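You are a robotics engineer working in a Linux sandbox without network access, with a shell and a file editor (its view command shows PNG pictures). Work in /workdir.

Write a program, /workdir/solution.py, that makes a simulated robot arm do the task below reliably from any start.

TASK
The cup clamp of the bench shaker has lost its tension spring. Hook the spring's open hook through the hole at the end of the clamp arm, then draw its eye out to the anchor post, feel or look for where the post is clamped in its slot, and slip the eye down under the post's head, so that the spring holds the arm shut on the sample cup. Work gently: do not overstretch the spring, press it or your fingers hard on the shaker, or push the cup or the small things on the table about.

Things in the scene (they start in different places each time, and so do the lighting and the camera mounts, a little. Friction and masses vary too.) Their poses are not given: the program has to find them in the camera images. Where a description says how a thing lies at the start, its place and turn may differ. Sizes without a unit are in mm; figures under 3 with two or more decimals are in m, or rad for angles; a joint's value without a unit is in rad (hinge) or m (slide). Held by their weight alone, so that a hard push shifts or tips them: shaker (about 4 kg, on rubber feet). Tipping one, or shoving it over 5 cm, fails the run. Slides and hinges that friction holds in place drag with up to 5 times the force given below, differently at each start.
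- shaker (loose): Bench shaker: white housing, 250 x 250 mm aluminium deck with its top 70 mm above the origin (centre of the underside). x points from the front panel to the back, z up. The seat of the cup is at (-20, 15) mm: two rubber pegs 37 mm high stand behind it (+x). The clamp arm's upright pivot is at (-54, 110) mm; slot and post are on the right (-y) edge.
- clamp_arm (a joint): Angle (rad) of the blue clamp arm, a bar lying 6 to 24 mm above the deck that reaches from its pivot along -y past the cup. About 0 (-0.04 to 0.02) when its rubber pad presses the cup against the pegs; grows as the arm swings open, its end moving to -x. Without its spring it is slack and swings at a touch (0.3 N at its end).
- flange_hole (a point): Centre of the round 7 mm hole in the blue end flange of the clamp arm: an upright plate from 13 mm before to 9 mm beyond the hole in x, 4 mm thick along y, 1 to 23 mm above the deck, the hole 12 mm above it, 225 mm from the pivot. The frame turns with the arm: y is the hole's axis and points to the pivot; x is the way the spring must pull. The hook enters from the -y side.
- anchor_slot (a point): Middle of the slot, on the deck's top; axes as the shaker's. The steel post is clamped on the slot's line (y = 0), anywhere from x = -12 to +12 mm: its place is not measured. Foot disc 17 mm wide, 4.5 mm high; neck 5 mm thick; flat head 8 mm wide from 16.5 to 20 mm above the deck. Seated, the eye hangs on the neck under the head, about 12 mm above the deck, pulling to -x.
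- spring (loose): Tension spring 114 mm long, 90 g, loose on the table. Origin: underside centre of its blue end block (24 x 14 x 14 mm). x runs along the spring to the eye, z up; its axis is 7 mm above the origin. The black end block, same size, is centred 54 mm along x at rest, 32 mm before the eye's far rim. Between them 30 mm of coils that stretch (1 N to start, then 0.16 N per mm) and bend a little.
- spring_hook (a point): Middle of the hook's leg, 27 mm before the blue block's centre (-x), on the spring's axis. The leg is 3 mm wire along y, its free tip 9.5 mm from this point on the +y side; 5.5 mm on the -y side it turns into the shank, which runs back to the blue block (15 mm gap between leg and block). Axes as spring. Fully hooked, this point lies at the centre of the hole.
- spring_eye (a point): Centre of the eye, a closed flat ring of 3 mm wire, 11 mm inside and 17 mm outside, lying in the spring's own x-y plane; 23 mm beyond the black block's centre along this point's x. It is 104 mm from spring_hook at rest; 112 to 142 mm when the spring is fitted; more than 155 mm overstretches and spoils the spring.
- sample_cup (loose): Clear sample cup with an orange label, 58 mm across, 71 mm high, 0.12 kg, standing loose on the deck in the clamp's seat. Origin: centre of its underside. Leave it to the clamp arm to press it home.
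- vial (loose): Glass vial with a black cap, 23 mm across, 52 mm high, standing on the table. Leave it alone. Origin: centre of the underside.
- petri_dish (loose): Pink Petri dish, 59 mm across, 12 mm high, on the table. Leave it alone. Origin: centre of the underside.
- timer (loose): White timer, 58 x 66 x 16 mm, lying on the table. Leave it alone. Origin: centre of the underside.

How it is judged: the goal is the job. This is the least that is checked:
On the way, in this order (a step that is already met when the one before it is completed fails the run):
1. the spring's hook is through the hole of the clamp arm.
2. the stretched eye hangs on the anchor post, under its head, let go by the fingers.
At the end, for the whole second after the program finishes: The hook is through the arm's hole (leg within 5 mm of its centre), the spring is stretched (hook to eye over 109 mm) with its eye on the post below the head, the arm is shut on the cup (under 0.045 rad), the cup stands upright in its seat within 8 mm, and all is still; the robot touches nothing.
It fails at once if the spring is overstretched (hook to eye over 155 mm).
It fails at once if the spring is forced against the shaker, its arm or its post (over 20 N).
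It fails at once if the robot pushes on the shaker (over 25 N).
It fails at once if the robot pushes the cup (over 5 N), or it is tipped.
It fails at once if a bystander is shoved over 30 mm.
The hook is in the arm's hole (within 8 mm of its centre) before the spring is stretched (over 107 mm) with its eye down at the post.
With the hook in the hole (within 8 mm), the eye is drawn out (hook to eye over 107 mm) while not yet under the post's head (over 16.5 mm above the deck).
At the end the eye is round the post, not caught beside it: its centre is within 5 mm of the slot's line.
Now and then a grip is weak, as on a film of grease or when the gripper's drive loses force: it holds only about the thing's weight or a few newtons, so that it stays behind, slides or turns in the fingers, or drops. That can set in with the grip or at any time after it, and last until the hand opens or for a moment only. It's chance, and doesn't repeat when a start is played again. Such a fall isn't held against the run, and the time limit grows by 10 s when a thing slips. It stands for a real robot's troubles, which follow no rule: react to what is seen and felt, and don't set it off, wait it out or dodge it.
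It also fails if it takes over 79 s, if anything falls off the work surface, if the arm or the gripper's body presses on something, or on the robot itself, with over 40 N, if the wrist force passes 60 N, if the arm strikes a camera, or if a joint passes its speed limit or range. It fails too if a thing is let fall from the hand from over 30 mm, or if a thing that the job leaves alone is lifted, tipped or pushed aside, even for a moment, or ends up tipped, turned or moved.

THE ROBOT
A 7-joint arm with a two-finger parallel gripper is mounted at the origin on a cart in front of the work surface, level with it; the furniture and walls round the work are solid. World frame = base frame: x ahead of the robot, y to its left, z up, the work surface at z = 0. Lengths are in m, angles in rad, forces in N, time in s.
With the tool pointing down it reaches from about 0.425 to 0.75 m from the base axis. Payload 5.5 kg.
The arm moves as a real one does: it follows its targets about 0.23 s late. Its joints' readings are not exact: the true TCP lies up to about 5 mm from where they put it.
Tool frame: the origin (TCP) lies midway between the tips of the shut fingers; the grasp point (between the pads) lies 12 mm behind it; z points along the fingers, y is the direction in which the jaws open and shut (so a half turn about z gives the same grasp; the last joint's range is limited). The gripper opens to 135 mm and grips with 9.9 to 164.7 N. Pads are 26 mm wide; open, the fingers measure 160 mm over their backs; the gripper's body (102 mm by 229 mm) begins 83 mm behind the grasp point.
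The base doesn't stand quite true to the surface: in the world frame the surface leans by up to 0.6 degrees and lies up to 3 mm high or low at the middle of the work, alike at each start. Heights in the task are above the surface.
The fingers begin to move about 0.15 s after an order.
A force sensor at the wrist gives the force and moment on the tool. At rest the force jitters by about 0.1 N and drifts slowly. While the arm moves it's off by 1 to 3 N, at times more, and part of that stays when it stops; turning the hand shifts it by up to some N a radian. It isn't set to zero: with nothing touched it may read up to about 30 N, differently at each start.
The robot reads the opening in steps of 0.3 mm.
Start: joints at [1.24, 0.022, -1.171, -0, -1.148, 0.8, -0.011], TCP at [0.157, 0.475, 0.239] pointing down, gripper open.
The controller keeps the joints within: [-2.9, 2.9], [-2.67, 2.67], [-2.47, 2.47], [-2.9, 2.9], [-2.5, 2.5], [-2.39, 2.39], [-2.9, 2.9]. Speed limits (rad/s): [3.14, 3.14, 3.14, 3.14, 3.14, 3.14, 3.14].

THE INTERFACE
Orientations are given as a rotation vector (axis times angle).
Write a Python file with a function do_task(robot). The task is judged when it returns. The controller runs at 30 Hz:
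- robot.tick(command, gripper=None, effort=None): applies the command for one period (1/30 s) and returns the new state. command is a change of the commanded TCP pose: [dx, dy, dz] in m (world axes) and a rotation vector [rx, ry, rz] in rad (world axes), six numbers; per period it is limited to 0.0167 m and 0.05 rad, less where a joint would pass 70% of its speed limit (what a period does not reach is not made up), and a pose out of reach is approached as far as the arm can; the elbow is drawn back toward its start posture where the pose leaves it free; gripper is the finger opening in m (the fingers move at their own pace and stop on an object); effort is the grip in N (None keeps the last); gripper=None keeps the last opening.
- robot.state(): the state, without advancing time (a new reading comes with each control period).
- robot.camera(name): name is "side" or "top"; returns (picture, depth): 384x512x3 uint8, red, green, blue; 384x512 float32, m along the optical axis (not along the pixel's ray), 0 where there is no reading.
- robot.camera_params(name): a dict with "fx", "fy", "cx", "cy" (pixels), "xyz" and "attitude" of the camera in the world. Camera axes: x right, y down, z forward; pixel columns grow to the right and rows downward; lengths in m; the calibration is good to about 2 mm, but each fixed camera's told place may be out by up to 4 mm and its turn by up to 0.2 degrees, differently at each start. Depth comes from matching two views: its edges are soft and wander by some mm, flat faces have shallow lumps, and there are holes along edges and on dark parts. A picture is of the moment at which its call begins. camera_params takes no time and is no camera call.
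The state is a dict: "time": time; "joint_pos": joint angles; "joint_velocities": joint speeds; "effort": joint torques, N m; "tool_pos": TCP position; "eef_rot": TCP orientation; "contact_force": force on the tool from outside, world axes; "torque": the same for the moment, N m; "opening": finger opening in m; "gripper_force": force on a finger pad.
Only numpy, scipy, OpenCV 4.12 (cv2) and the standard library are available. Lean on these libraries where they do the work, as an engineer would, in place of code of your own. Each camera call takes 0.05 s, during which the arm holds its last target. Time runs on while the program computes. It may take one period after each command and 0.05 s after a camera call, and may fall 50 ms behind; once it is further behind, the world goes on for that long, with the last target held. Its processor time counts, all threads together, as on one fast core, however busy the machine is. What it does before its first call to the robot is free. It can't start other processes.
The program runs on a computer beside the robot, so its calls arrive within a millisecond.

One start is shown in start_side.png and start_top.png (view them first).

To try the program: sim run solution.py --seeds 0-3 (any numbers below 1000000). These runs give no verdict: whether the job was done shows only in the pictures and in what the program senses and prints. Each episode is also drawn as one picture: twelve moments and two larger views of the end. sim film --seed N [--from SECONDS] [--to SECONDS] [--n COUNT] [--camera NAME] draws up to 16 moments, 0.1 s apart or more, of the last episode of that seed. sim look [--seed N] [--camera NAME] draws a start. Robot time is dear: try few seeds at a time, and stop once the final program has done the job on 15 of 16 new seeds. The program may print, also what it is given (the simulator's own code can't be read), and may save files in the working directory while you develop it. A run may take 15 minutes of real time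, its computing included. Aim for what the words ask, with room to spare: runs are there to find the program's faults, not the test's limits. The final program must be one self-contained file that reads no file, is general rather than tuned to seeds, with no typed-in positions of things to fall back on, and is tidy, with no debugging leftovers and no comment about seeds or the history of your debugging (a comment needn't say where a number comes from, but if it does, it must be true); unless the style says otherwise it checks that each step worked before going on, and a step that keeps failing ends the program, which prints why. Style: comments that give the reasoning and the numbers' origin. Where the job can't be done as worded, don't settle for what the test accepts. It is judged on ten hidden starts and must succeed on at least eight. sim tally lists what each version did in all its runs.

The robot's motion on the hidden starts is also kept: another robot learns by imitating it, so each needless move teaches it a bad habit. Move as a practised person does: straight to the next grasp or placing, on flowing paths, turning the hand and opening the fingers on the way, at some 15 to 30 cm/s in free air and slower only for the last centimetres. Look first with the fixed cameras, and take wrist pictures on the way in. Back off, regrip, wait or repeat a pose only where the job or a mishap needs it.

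View /workdir/start_side.png

View /workdir/start_top.png

```bash
cd /workdir; ls -la; sim --help; sim run --help; sim look --help; sim film --help; nproc; python3 -c "import matplotlib; print(matplotlib.__version__)"
```

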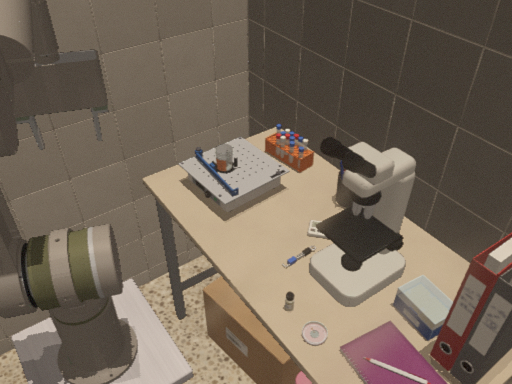

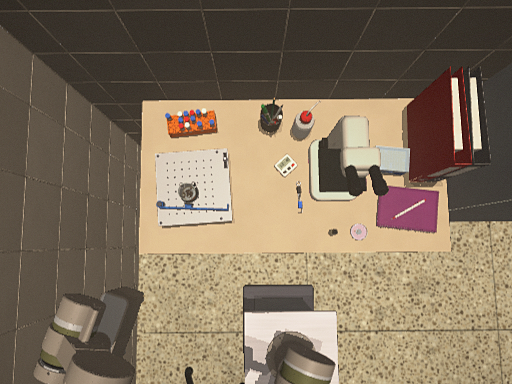

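```text
total 664
drwxr-xr-x  3 agent agent   4096 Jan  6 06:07 .
drwxr-xr-x 23 root  root    4096 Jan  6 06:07 ..
drwxr-xr-x  2 agent agent   4096 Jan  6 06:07 pics
-rw-r--r--  1 agent agent 322845 Jan  1  1970 start_side.png
-rw-r--r--  1 agent agent 340014 Jan  1  1970 start_top.png
usage: sim [-h] {run,look,film,tally} ...

positional arguments:
  {run,look,film,tally}

options:
  -h, --help            show this help message and exit
usage: sim run [-h] [--seeds SEEDS] [--film] program

positional arguments:
  program

options:
  -h, --help     show this help message and exit
  --seeds SEEDS
  --film
usage: sim look [-h] [--seed SEED] [--camera CAMERA]

options:
  -h, --help       show this help message and exit
  --seed SEED
  --camera CAMERA
usage: sim film [-h] [--seed SEED] [--from START] [--to STOP] [--n N]
                [--camera CAMERA]

options:
  -h, --help       show this help message and exit
  --seed SEED
  --from START
  --to STOP
  --n N
  --camera CAMERA
4
Traceback (most recent call last):
  File "<string>", line 1, in <module>
    import matplotlib; print(matplotlib.__version__)
    ^^^^^^^^^^^^^^^^^
ModuleNotFoundError: No module named 'matplotlib'
```

```bash
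cd /workdir; mkdir -p data; cat > cap.py <<'E'
import numpy as np, pickle, time, os
def do_task(robot):
    d={'state':robot.state()}
    for n in ('top','side'):
        d[n]=[robot.camera(n) for _ in range(4)]
        d[n+'_p']=robot.camera_params(n)
    print(d['state'],d['top_p'],d['side_p'])
    k=len([f for f in os.listdir('/workdir/data') if f.startswith('cap')])
    pickle.dump(d,open('/workdir/data/cap%d.pkl'%k,'wb'))
E
time sim run cap.py --seeds 0; ls data pics; sim look --seed 1; sim tally
```

```text
seed 0: ran (1.7 s)
  peaks (forces smoothed over 0.04 s; joint_speed as a share of its limit): {'wrist_N': 0.04, 'joint_speed': 0.0}
  printed:
    {'time': 0.0, 'joint_pos': array([ 1.23957672e+00,  2.29650785e-02, -1.17152272e+00,  8.74380512e-05,
           -1.14814600e+00,  8.00128933e-01, -1.13486947e-02]), 'joint_velocities': array([-1.19511968e-03, -4.39896358e-04, -2.47544836e-04, -7.74841732e-06,
           -2.83307354e-05,  1.68657763e-03,  1.56101789e-04]), 'effort': array([-3.48021258e-01, -4.09348751e+01,  3.97536246e+01, -2.29699817e+00,
            5.67068068e+00,  4.27465272e-03,  5.51795886e-02]), 'tool_pos': array([0.15706351, 0.47436285, 0.23799302]), 'eef_rot': array([ 1.83876952e+00, -2.54602205e+00,  9.54409019e-04]), 'contact_force': array([ 2.51502658,  4.55355015, -7.60931373]), 'torque': array([ 0.19420416, -0.02736903,  0.04563641]), 'gripper_force': 0.0, 'opening': 0.135128} {'fx': 389.1241792966726, 'fy': 389.1241792966726, 'cx': 252.36556099449888, 'cy': 195.98679470829177, 'xyz': array([0.39747702, 0.14635016, 1.38403172]), 'attitude': array([-2.16262721,  2.15435851, -0.12319069])} {'fx': 469.50979065369813, 'fy': 469.50979065369813, 'cx': 259.26999544120906, 'cy': 198.55964474100438, 'xyz': array([-0.05142019, -0.66528086,  0.94722067]), 'attitude': array([-2.18346236,  0.76424074, -0.31143422])}
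1 run
data:
cap0.pkl

pics:
picture: /workdir/pics/look_1.png
version 1, cap.py: 1 runs, on seeds 0; peak wrist force 0 N, highest fall 0 mm, largest shift of a thing to be left alone 0 mm
The program as it stands hasn't run.

real	0m20.391s
user	0m0.047s
sys	0m0.009s
```

```bash
cd /workdir; sim run cap.py --seeds 1-5 | grep -v "^  " ; ls data pics; cat > v.py <<'E'
import pickle,cv2,numpy as np,sys
ims=[]
for k in range(6):
    d=pickle.load(open(f'data/cap{k}.pkl','rb'))
    ims.append(np.vstack([d['top'][0][0],d['side'][0][0]]))
    print(d['top_p'],d['side_p'])
cv2.imwrite('a.png',np.vstack([np.hstack(ims[:3]),np.hstack(ims[3:])])[...,::-1])
E
python3 v.py
```

View /workdir/a.png

```text
seed 1: ran (1.7 s)
seed 2: ran (1.7 s)
seed 3: ran (1.7 s)
seed 4: ran (1.7 s)
seed 5: ran (1.7 s)
5 run
data:
cap0.pkl
cap1.pkl
cap2.pkl
cap3.pkl
cap4.pkl
cap5.pkl

pics:
look_1.png
{'fx': 389.1241792966726, 'fy': 389.1241792966726, 'cx': 252.36556099449888, 'cy': 195.98679470829177, 'xyz': array([0.39747702, 0.14635016, 1.38403172]), 'attitude': array([-2.16262721,  2.15435851, -0.12319069])} {'fx': 469.50979065369813, 'fy': 469.50979065369813, 'cx': 259.26999544120906, 'cy': 198.55964474100438, 'xyz': array([-0.05142019, -0.66528086,  0.94722067]), 'attitude': array([-2.18346236,  0.76424074, -0.31143422])}
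{'fx': 389.1241792966726, 'fy': 389.1241792966726, 'cx': 252.36556099449888, 'cy': 195.98679470829177, 'xyz': array([0.39970952, 0.13492231, 1.38105379]), 'attitude': array([-2.15296735,  2.19488376, -0.10270073])} {'fx': 469.50979065369813, 'fy': 469.50979065369813, 'cx': 259.26999544120906, 'cy': 198.55964474100438, 'xyz': array([-0.03375872, -0.66021963,  0.97011026]), 'attitude': array([-2.22144574,  0.75380317, -0.305269  ])}
{'fx': 389.1241792966726, 'fy': 389.1241792966726, 'cx': 252.36556099449888, 'cy': 195.98679470829177, 'xyz': array([0.39984041, 0.12767118, 1.40298336]), 'attitude': array([-2.1504216 ,  2.1788563 , -0.09804609])} {'fx': 469.50979065369813, 'fy': 469.50979065369813, 'cx': 259.26999544120906, 'cy': 198.55964474100438, 'xyz': array([-0.05167895, -0.6698005 ,  0.9612382 ]), 'attitude': array([-2.20982694,  0.70209727, -0.33581639])}
{'fx': 389.1241792966726, 'fy': 389.1241792966726, 'cx': 252.36556099449888, 'cy': 195.98679470829177, 'xyz': array([0.3843851 , 0.12819341, 1.40773884]), 'attitude': array([-2.12599713,  2.19003729, -0.11175775])} {'fx': 469.50979065369813, 'fy': 469.50979065369813, 'cx': 259.26999544120906, 'cy': 198.55964474100438, 'xyz': array([-0.02926414, -0.66647242,  0.96477923]), 'attitude': array([-2.18373708,  0.73664601, -0.30487754])}
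{'fx': 389.1241792966726, 'fy': 389.1241792966726, 'cx': 252.36556099449888, 'cy': 195.98679470829177, 'xyz': array([0.40147451, 0.13343471, 1.37850621]), 'attitude': array([-2.12567428,  2.19370355, -0.13107768])} {'fx': 469.50979065369813, 'fy': 469.50979065369813, 'cx': 259.26999544120906, 'cy': 198.55964474100438, 'xyz': array([-0.04464598, -0.65826391,  0.97069243]), 'attitude': array([-2.20697588,  0.73423731, -0.33845268])}
{'fx': 389.1241792966726, 'fy': 389.1241792966726, 'cx': 252.36556099449888, 'cy': 195.98679470829177, 'xyz': array([0.37543896, 0.1338037 , 1.40808332]), 'attitude': array([-2.13482804,  2.17515576, -0.13182476])} {'fx': 469.50979065369813, 'fy': 469.50979065369813, 'cx': 259.26999544120906, 'cy': 198.55964474100438, 'xyz': array([-0.02179261, -0.67012532,  0.95474999]), 'attitude': array([-2.1989198 ,  0.71270407, -0.28912136])}
```

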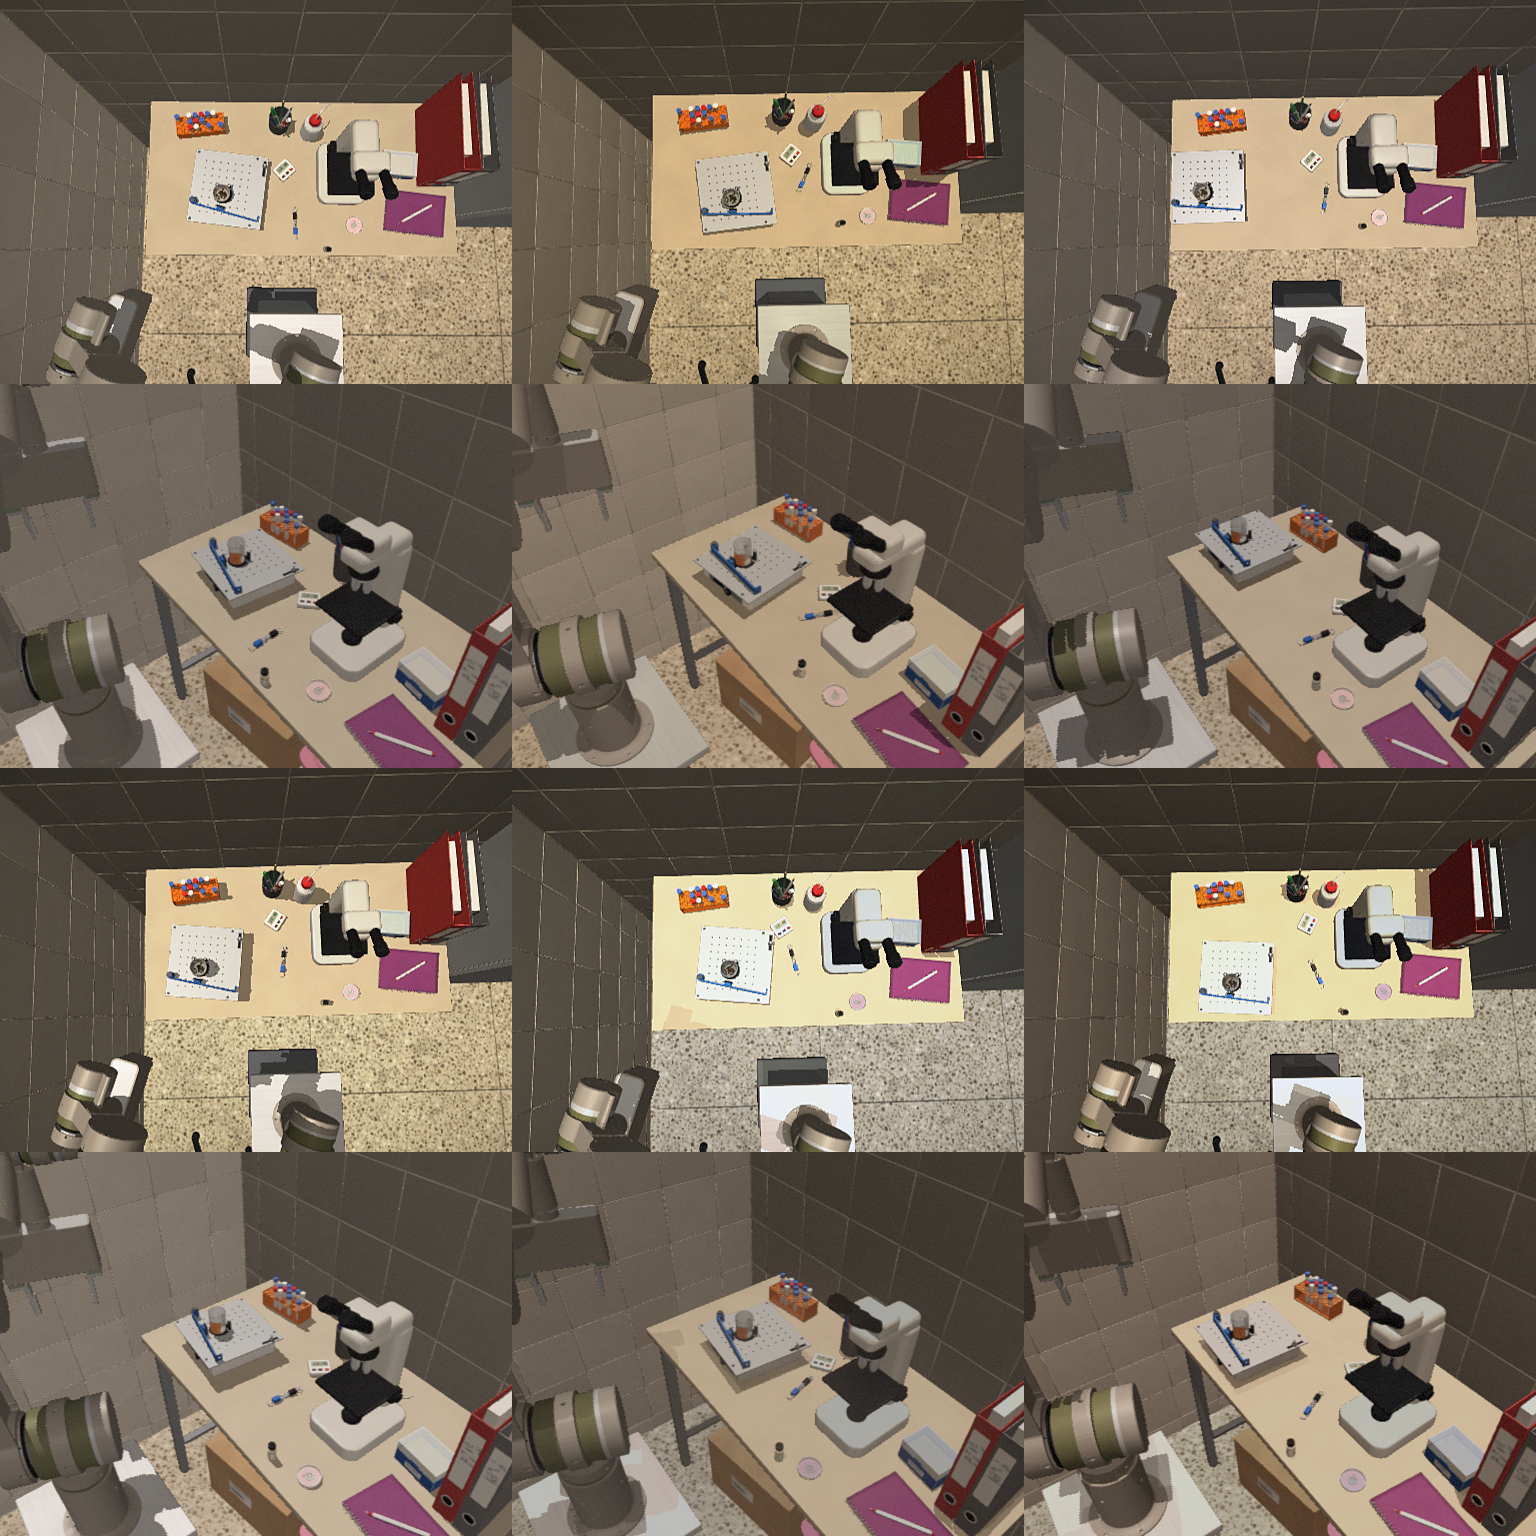

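```bash
cd /workdir; cat > v.py <<'E'
import pickle,cv2,numpy as np,sys
from scipy.spatial.transform import Rotation as R
def proj(p,P):
    q=(np.asarray(P)-p['xyz'])@R.from_rotvec(p['attitude']).as_matrix()
    return np.stack([p['fx']*q[...,0]/q[...,2]+p['cx'],p['fy']*q[...,1]/q[...,2]+p['cy']],-1)
d=pickle.load(open(f'data/cap0.pkl','rb'))
a=d['top'][0][0][140:250,180:310]; b=d['side'][0][0][135:275,180:310]
a2=np.mean([x[0] for x in d['top']],0)[140:250,180:310].astype(np.uint8)
up=lambda i:cv2.resize(i,None,fx=7,fy=7,interpolation=cv2.INTER_CUBIC)
def dep(x):
    m=x>0; lo,hi=np.percentile(x[m],[1,99]); c=cv2.applyColorMap(np.clip((x-lo)/(hi-lo)*255,0,255).astype(np.uint8),cv2.COLORMAP_JET); c[~m]=0; return c
def zmap(n):
    p=d[n+'_p'];D=d[n][0][1];v,u=np.mgrid[:384,:512]
    q=np.stack([(u-p['cx'])/p['fx']*D,(v-p['cy'])/p['fy']*D,D],-1)@R.from_rotvec(p['attitude']).as_matrix().T+p['xyz']
    c=cv2.applyColorMap(np.clip((q[...,2]+.01)/.12*255,0,255).astype(np.uint8),cv2.COLORMAP_JET); c[D==0]=0; return c
cv2.imwrite('a.png',np.hstack([np.vstack([up(a),up(b)])[...,::-1],np.vstack([up(zmap('top')[140:250,180:310]),up(zmap('side')[135:275,180:310])])]))
print(np.std([x[0].astype(float) for x in d['top']],0).mean(), np.median(np.std([x[1] for x in d['top']],0)))
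E
python3 v.py
```

View /workdir/a.png

View /workdir/pics/look_1.png

```text
1.3529986119409823 0.0028360195
```

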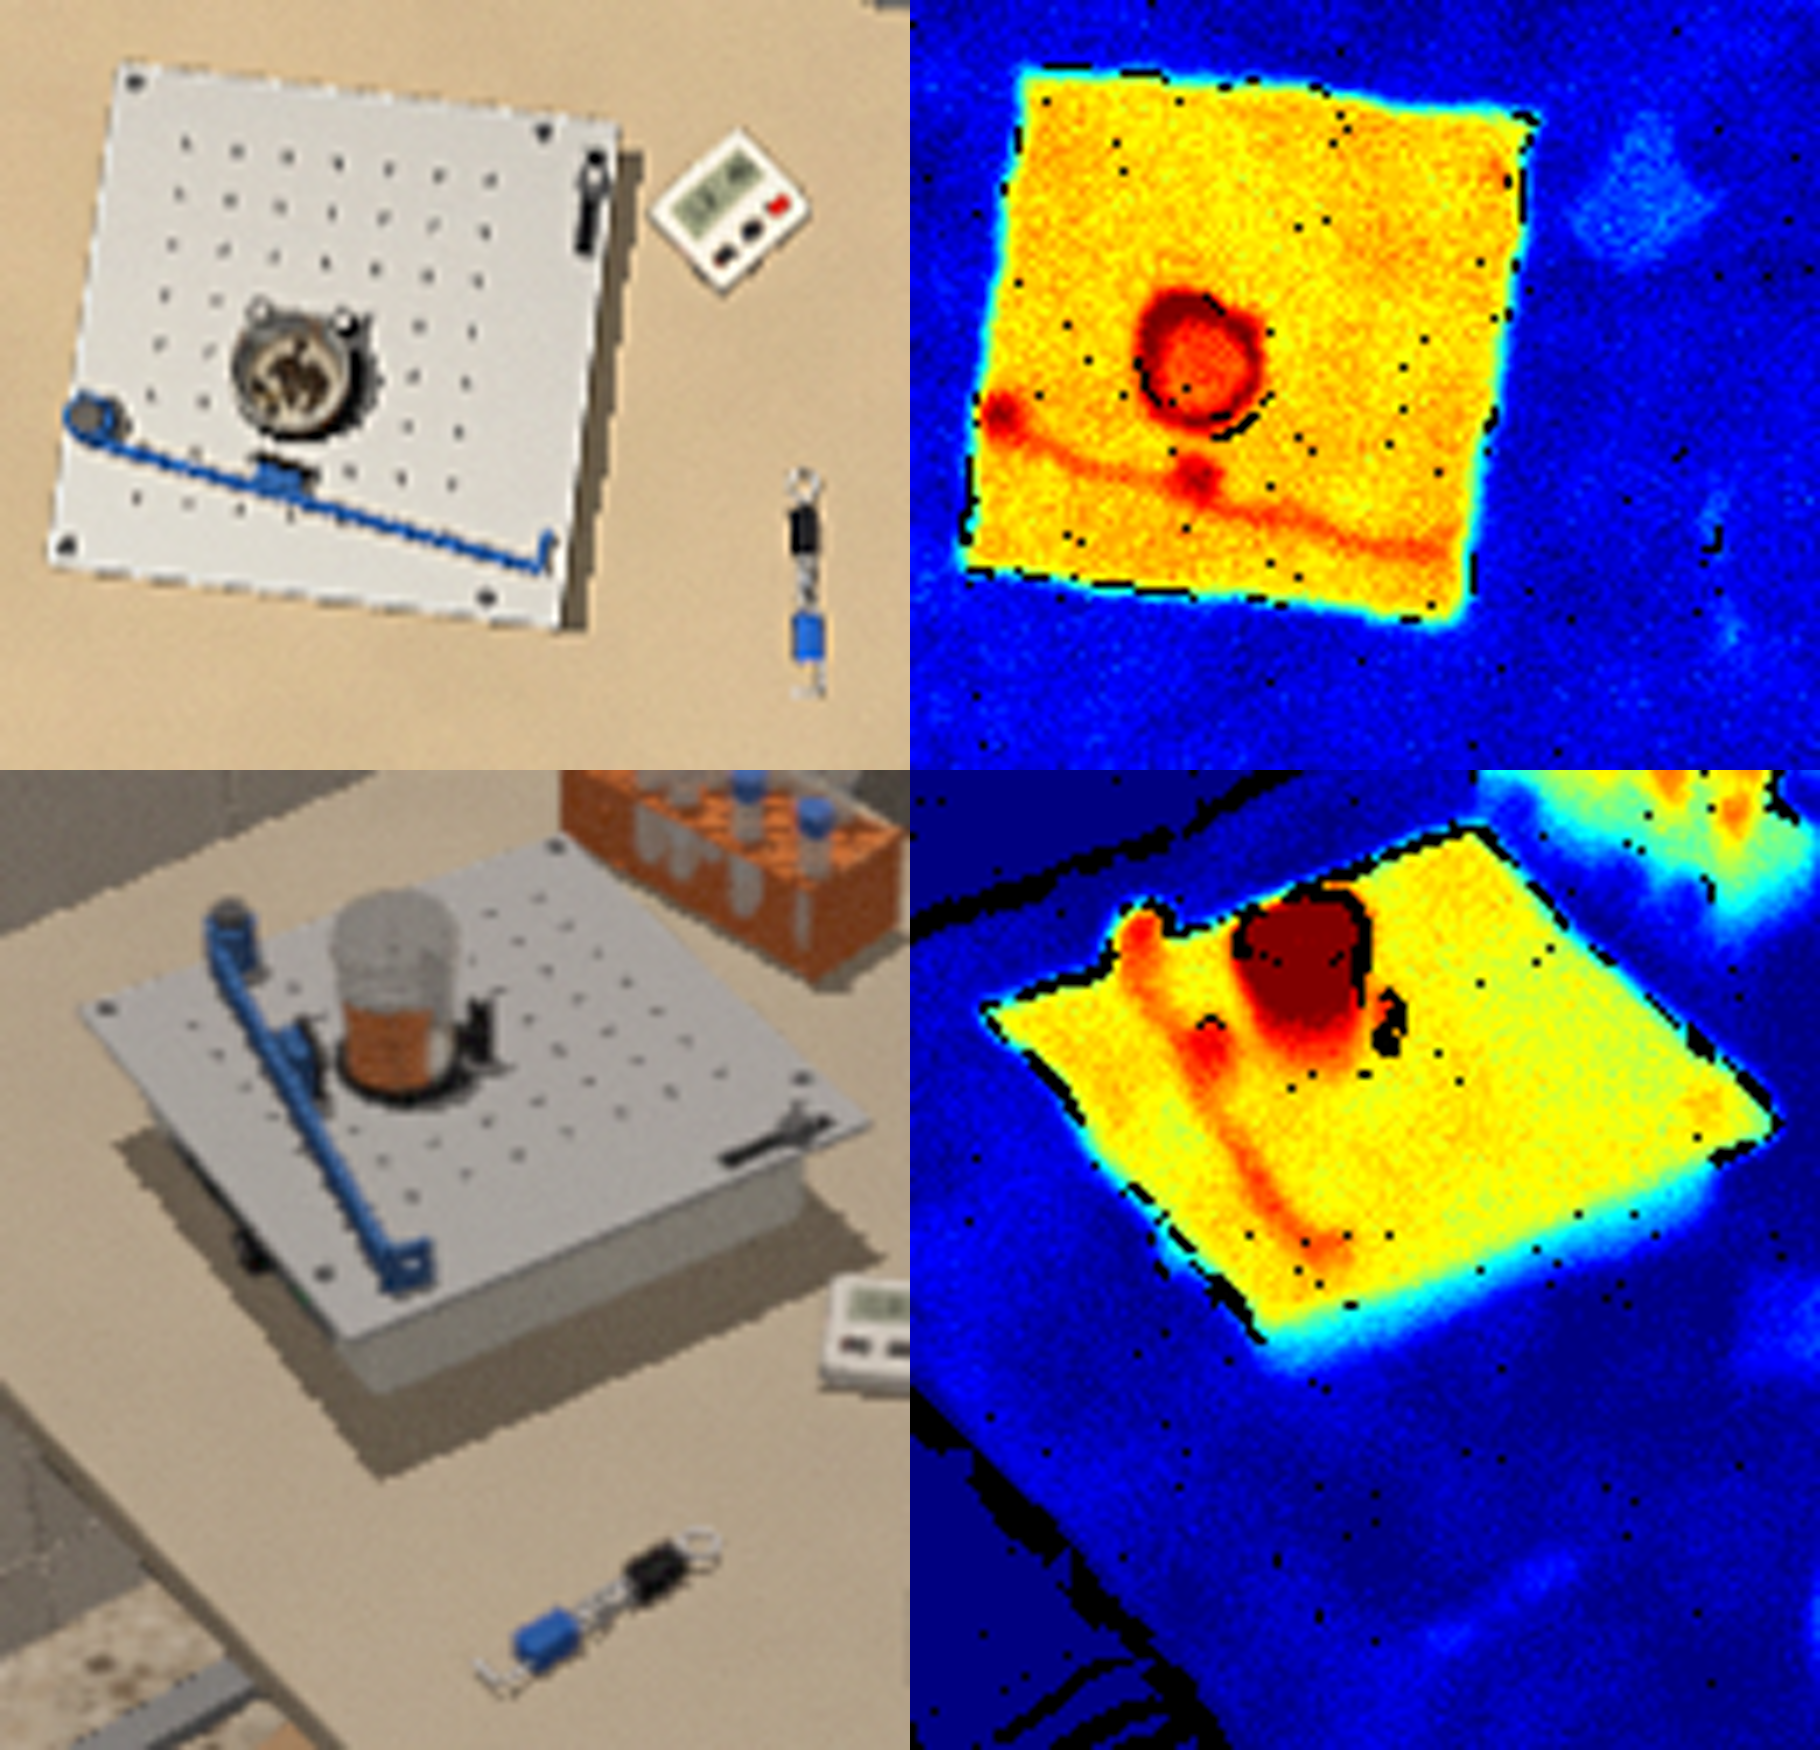

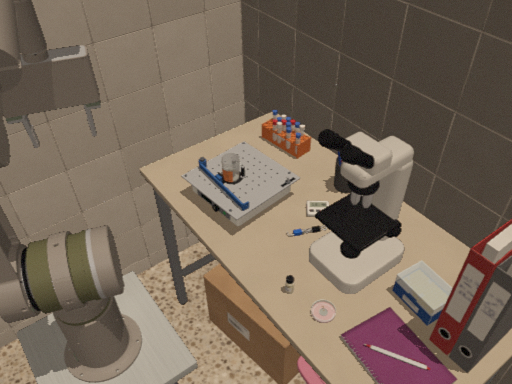

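```bash
cd /workdir; cat > lib.py <<'E'
import pickle,cv2,numpy as np,sys
from scipy.spatial.transform import Rotation as R
def proj(p,P):
    q=(np.asarray(P)-p['xyz'])@R.from_rotvec(p['attitude']).as_matrix()
    return np.stack([p['fx']*q[...,0]/q[...,2]+p['cx'],p['fy']*q[...,1]/q[...,2]+p['cy']],-1)
def cloud(p,D):
    v,u=np.mgrid[:384,:512]
    return np.stack([(u-p['cx'])/p['fx']*D,(v-p['cy'])/p['fy']*D,D],-1)@R.from_rotvec(p['attitude']).as_matrix().T+p['xyz']
def rect(p,img,pose,z,xs,ys,interp=cv2.INTER_CUBIC):
    X,Y=np.meshgrid(xs,ys,indexing='ij');c,s=np.cos(pose[2]),np.sin(pose[2])
    P=np.stack([pose[0]+c*X-s*Y,pose[1]+s*X+c*Y,np.full_like(X,z)],-1)
    uv=proj(p,P).astype(np.float32)
    return cv2.remap(img,uv[...,0],uv[...,1],interp)
E
cat > v.py <<'E'
from lib import *
outs=[];H=[]
ref=None;acc={'top':[],'side':[]}
for k in range(6):
    d=pickle.load(open(f'data/cap{k}.pkl','rb'))
    for n in ('top','side'):
        p=d[n+'_p'];D=np.median([x[1] for x in d[n]],0);P=cloud(p,D);img=np.mean([x[0] for x in d[n]],0).astype(np.float32)
        m=(D>0)&(abs(P[...,2])<.012)&(P[...,0]>.3)&(P[...,0]<.9)&(abs(P[...,1])<.5)
        for it in range(3):
            A=np.c_[P[m][:,0]-.55,P[m][:,1]-.1,np.ones(m.sum())];co=np.linalg.lstsq(A,P[m][:,2],rcond=None)[0]
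            h=P[...,2]-co[0]*(P[...,0]-.55)-co[1]*(P[...,1]-.1)-co[2]; m&=abs(h)<.005
        if n=='top':
            mk=((h>.045)&(h<.16)&(D>0)&(P[...,0]>.3)&(P[...,0]<.9)&(abs(P[...,1])<.6)).astype(np.uint8)
            mk=cv2.morphologyEx(mk,cv2.MORPH_OPEN,np.ones((3,3)))
            nn,lab,st,_=cv2.connectedComponentsWithStats(mk);i=1+np.argmax(st[1:,4])
            mm=(lab==i)&(abs(h-.07)<.01)
            (cx,cy),(w,hh),a=cv2.minAreaRect(P[mm][:,:2].astype(np.float32)*1000);a=np.radians((a+45)%90-45)
            pose=[cx/1e3,cy/1e3,a]
            if k<2:
                hm=np.zeros((600,1000),np.float32);ok=(D>0)&(P[...,0]>.3)&(P[...,0]<.9)&(abs(P[...,1])<.5)
                np.maximum.at(hm,(((.9-P[ok][:,0])*1e3).astype(int),((.5-P[ok][:,1])*1e3).astype(int)),h[ok]);H.append(cv2.dilate(hm,np.ones((4,4))))
        else:
            q=P[...,:2]-pose[:2];mm=(np.hypot(q[...,0],q[...,1])<.12)&(abs(h-.07)<.01)
        print(k,n,np.round(co,4),np.round(pose,4),w,hh,np.median(h[mm]))
        g=np.arange(140,-140.1,-.5)/1e3
        r=rect(p,img,pose,.07,g,g)
        gr=r.mean(2);gr=gr/np.median(gr)
        f=np.clip(cv2.GaussianBlur(gr,(0,0),2)-cv2.GaussianBlur(gr,(0,0),10),-.15,.15)
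        if k==0: acc[n+'ref']=f
        mask=np.zeros(f.shape,np.uint8);mask[45:300,45:515]=1;mask[490:520,45:515]=1
        W=np.eye(2,3,dtype=np.float32)
        t=cv2.matchTemplate(f,acc[n+'ref'][40:200,40:520],cv2.TM_CCOEFF_NORMED)[15:65,15:65];j=np.unravel_index(t.argmax(),t.shape);W[0,2]=j[1]-25;W[1,2]=j[0]-25
        cc,W=cv2.findTransformECC(acc[n+'ref'],f,W,cv2.MOTION_EUCLIDEAN,(3,100,1e-6),mask,1)
        print('   ',cc,W[:,2],np.degrees(W[1,0]))
        r=cv2.warpAffine(r,W,r.shape[:2],flags=cv2.INTER_LINEAR|cv2.WARP_INVERSE_MAP)
        acc[n].append(r/np.median(r)*200)
np.save('avg.npy',np.array([np.mean(acc[n],0) for n in('top','side')]))
o=np.vstack([np.hstack([np.mean(acc[n],0),acc[n][4],acc[n][5]]) for n in('top','side')])
cv2.imwrite('a.png',np.clip(o,0,255).astype(np.uint8)[...,::-1])
o=cv2.applyColorMap(np.clip(np.vstack(H)/.4*255,0,255).astype(np.uint8),cv2.COLORMAP_JET);o[::100]=255;o[:,::100]=255
cv2.imwrite('b.png',o)
E
python3 v.py
```

View /workdir/a.png

View /workdir/b.png

```text
0 top [-0.0063  0.0041  0.0001] [ 0.5824  0.2367 -0.0929] 246.83009338378906 249.44302368164062 0.07057466952731034
    1.000000017741785 [-7.902625e-10 -8.708553e-09] 9.85038e-10
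0 side [-0.0054  0.0037 -0.0058] [ 0.5824  0.2367 -0.0929] 246.83009338378906 249.44302368164062 0.07041693103416252
    0.999999977496081 [4.5563882e-09 8.6915115e-09] -2.305068e-09
1 top [-0.0068  0.0066 -0.0016] [0.5439 0.2304 0.1137] 250.0596160888672 249.88632202148438 0.07017915579412251
    0.7443879952994749 [-5.3815556  5.8602223] -1.1294292
1 side [-0.0066  0.0035 -0.0005] [0.5439 0.2304 0.1137] 250.0596160888672 249.88632202148438 0.07090286606301413
    0.5930146545918371 [ 11.736118 -15.938566] -1.0621464
2 top [-0.006   0.0033  0.0065] [0.573  0.3762 0.0247] 245.456787109375 246.50135803222656 0.07044035055074326
    0.6638710291395307 [-9.181821    0.07830679] -1.0872128
2 side [-0.0044  0.0025  0.0017] [0.573  0.3762 0.0247] 245.456787109375 246.50135803222656 0.0700736100018707
    0.7305096481778847 [ -8.009251 -18.568775] -0.8237812
3 top [-0.0044  0.0061  0.003 ] [ 0.5526  0.3058 -0.0835] 252.7394561767578 246.0283203125 0.070434828247331
    0.7478477669326038 [-1.8563555  2.4073093] -0.4929847
3 side [-0.0032  0.0071  0.0024] [ 0.5526  0.3058 -0.0835] 252.7394561767578 246.0283203125 0.07121637695209629
    0.7993575323289954 [-20.40192    -6.9290857] -0.89870095
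4 top [-0.008   0.0051  0.0024] [ 0.5641  0.2304 -0.1052] 243.41409301757812 247.02813720703125 0.06933980237313715
    0.7592391249853503 [-7.2532578  5.0278683] -1.5897112
4 side [-0.004   0.006   0.0029] [ 0.5641  0.2304 -0.1052] 243.41409301757812 247.02813720703125 0.07041504758132709
    0.799170751007948 [ -5.92976  -12.367841] -1.7326293
5 top [-0.0075  0.0042 -0.0027] [ 0.5042  0.2778 -0.075 ] 248.6836700439453 247.148193359375 0.07011522763380981
    0.7655726749207358 [-10.769588  11.988659] -2.72059
5 side [-0.0047  0.0053 -0.0006] [ 0.5042  0.2778 -0.075 ] 248.6836700439453 247.148193359375 0.07121753241849382
    0.7909736858808725 [-22.909273   -1.2777323] -2.9683192
```

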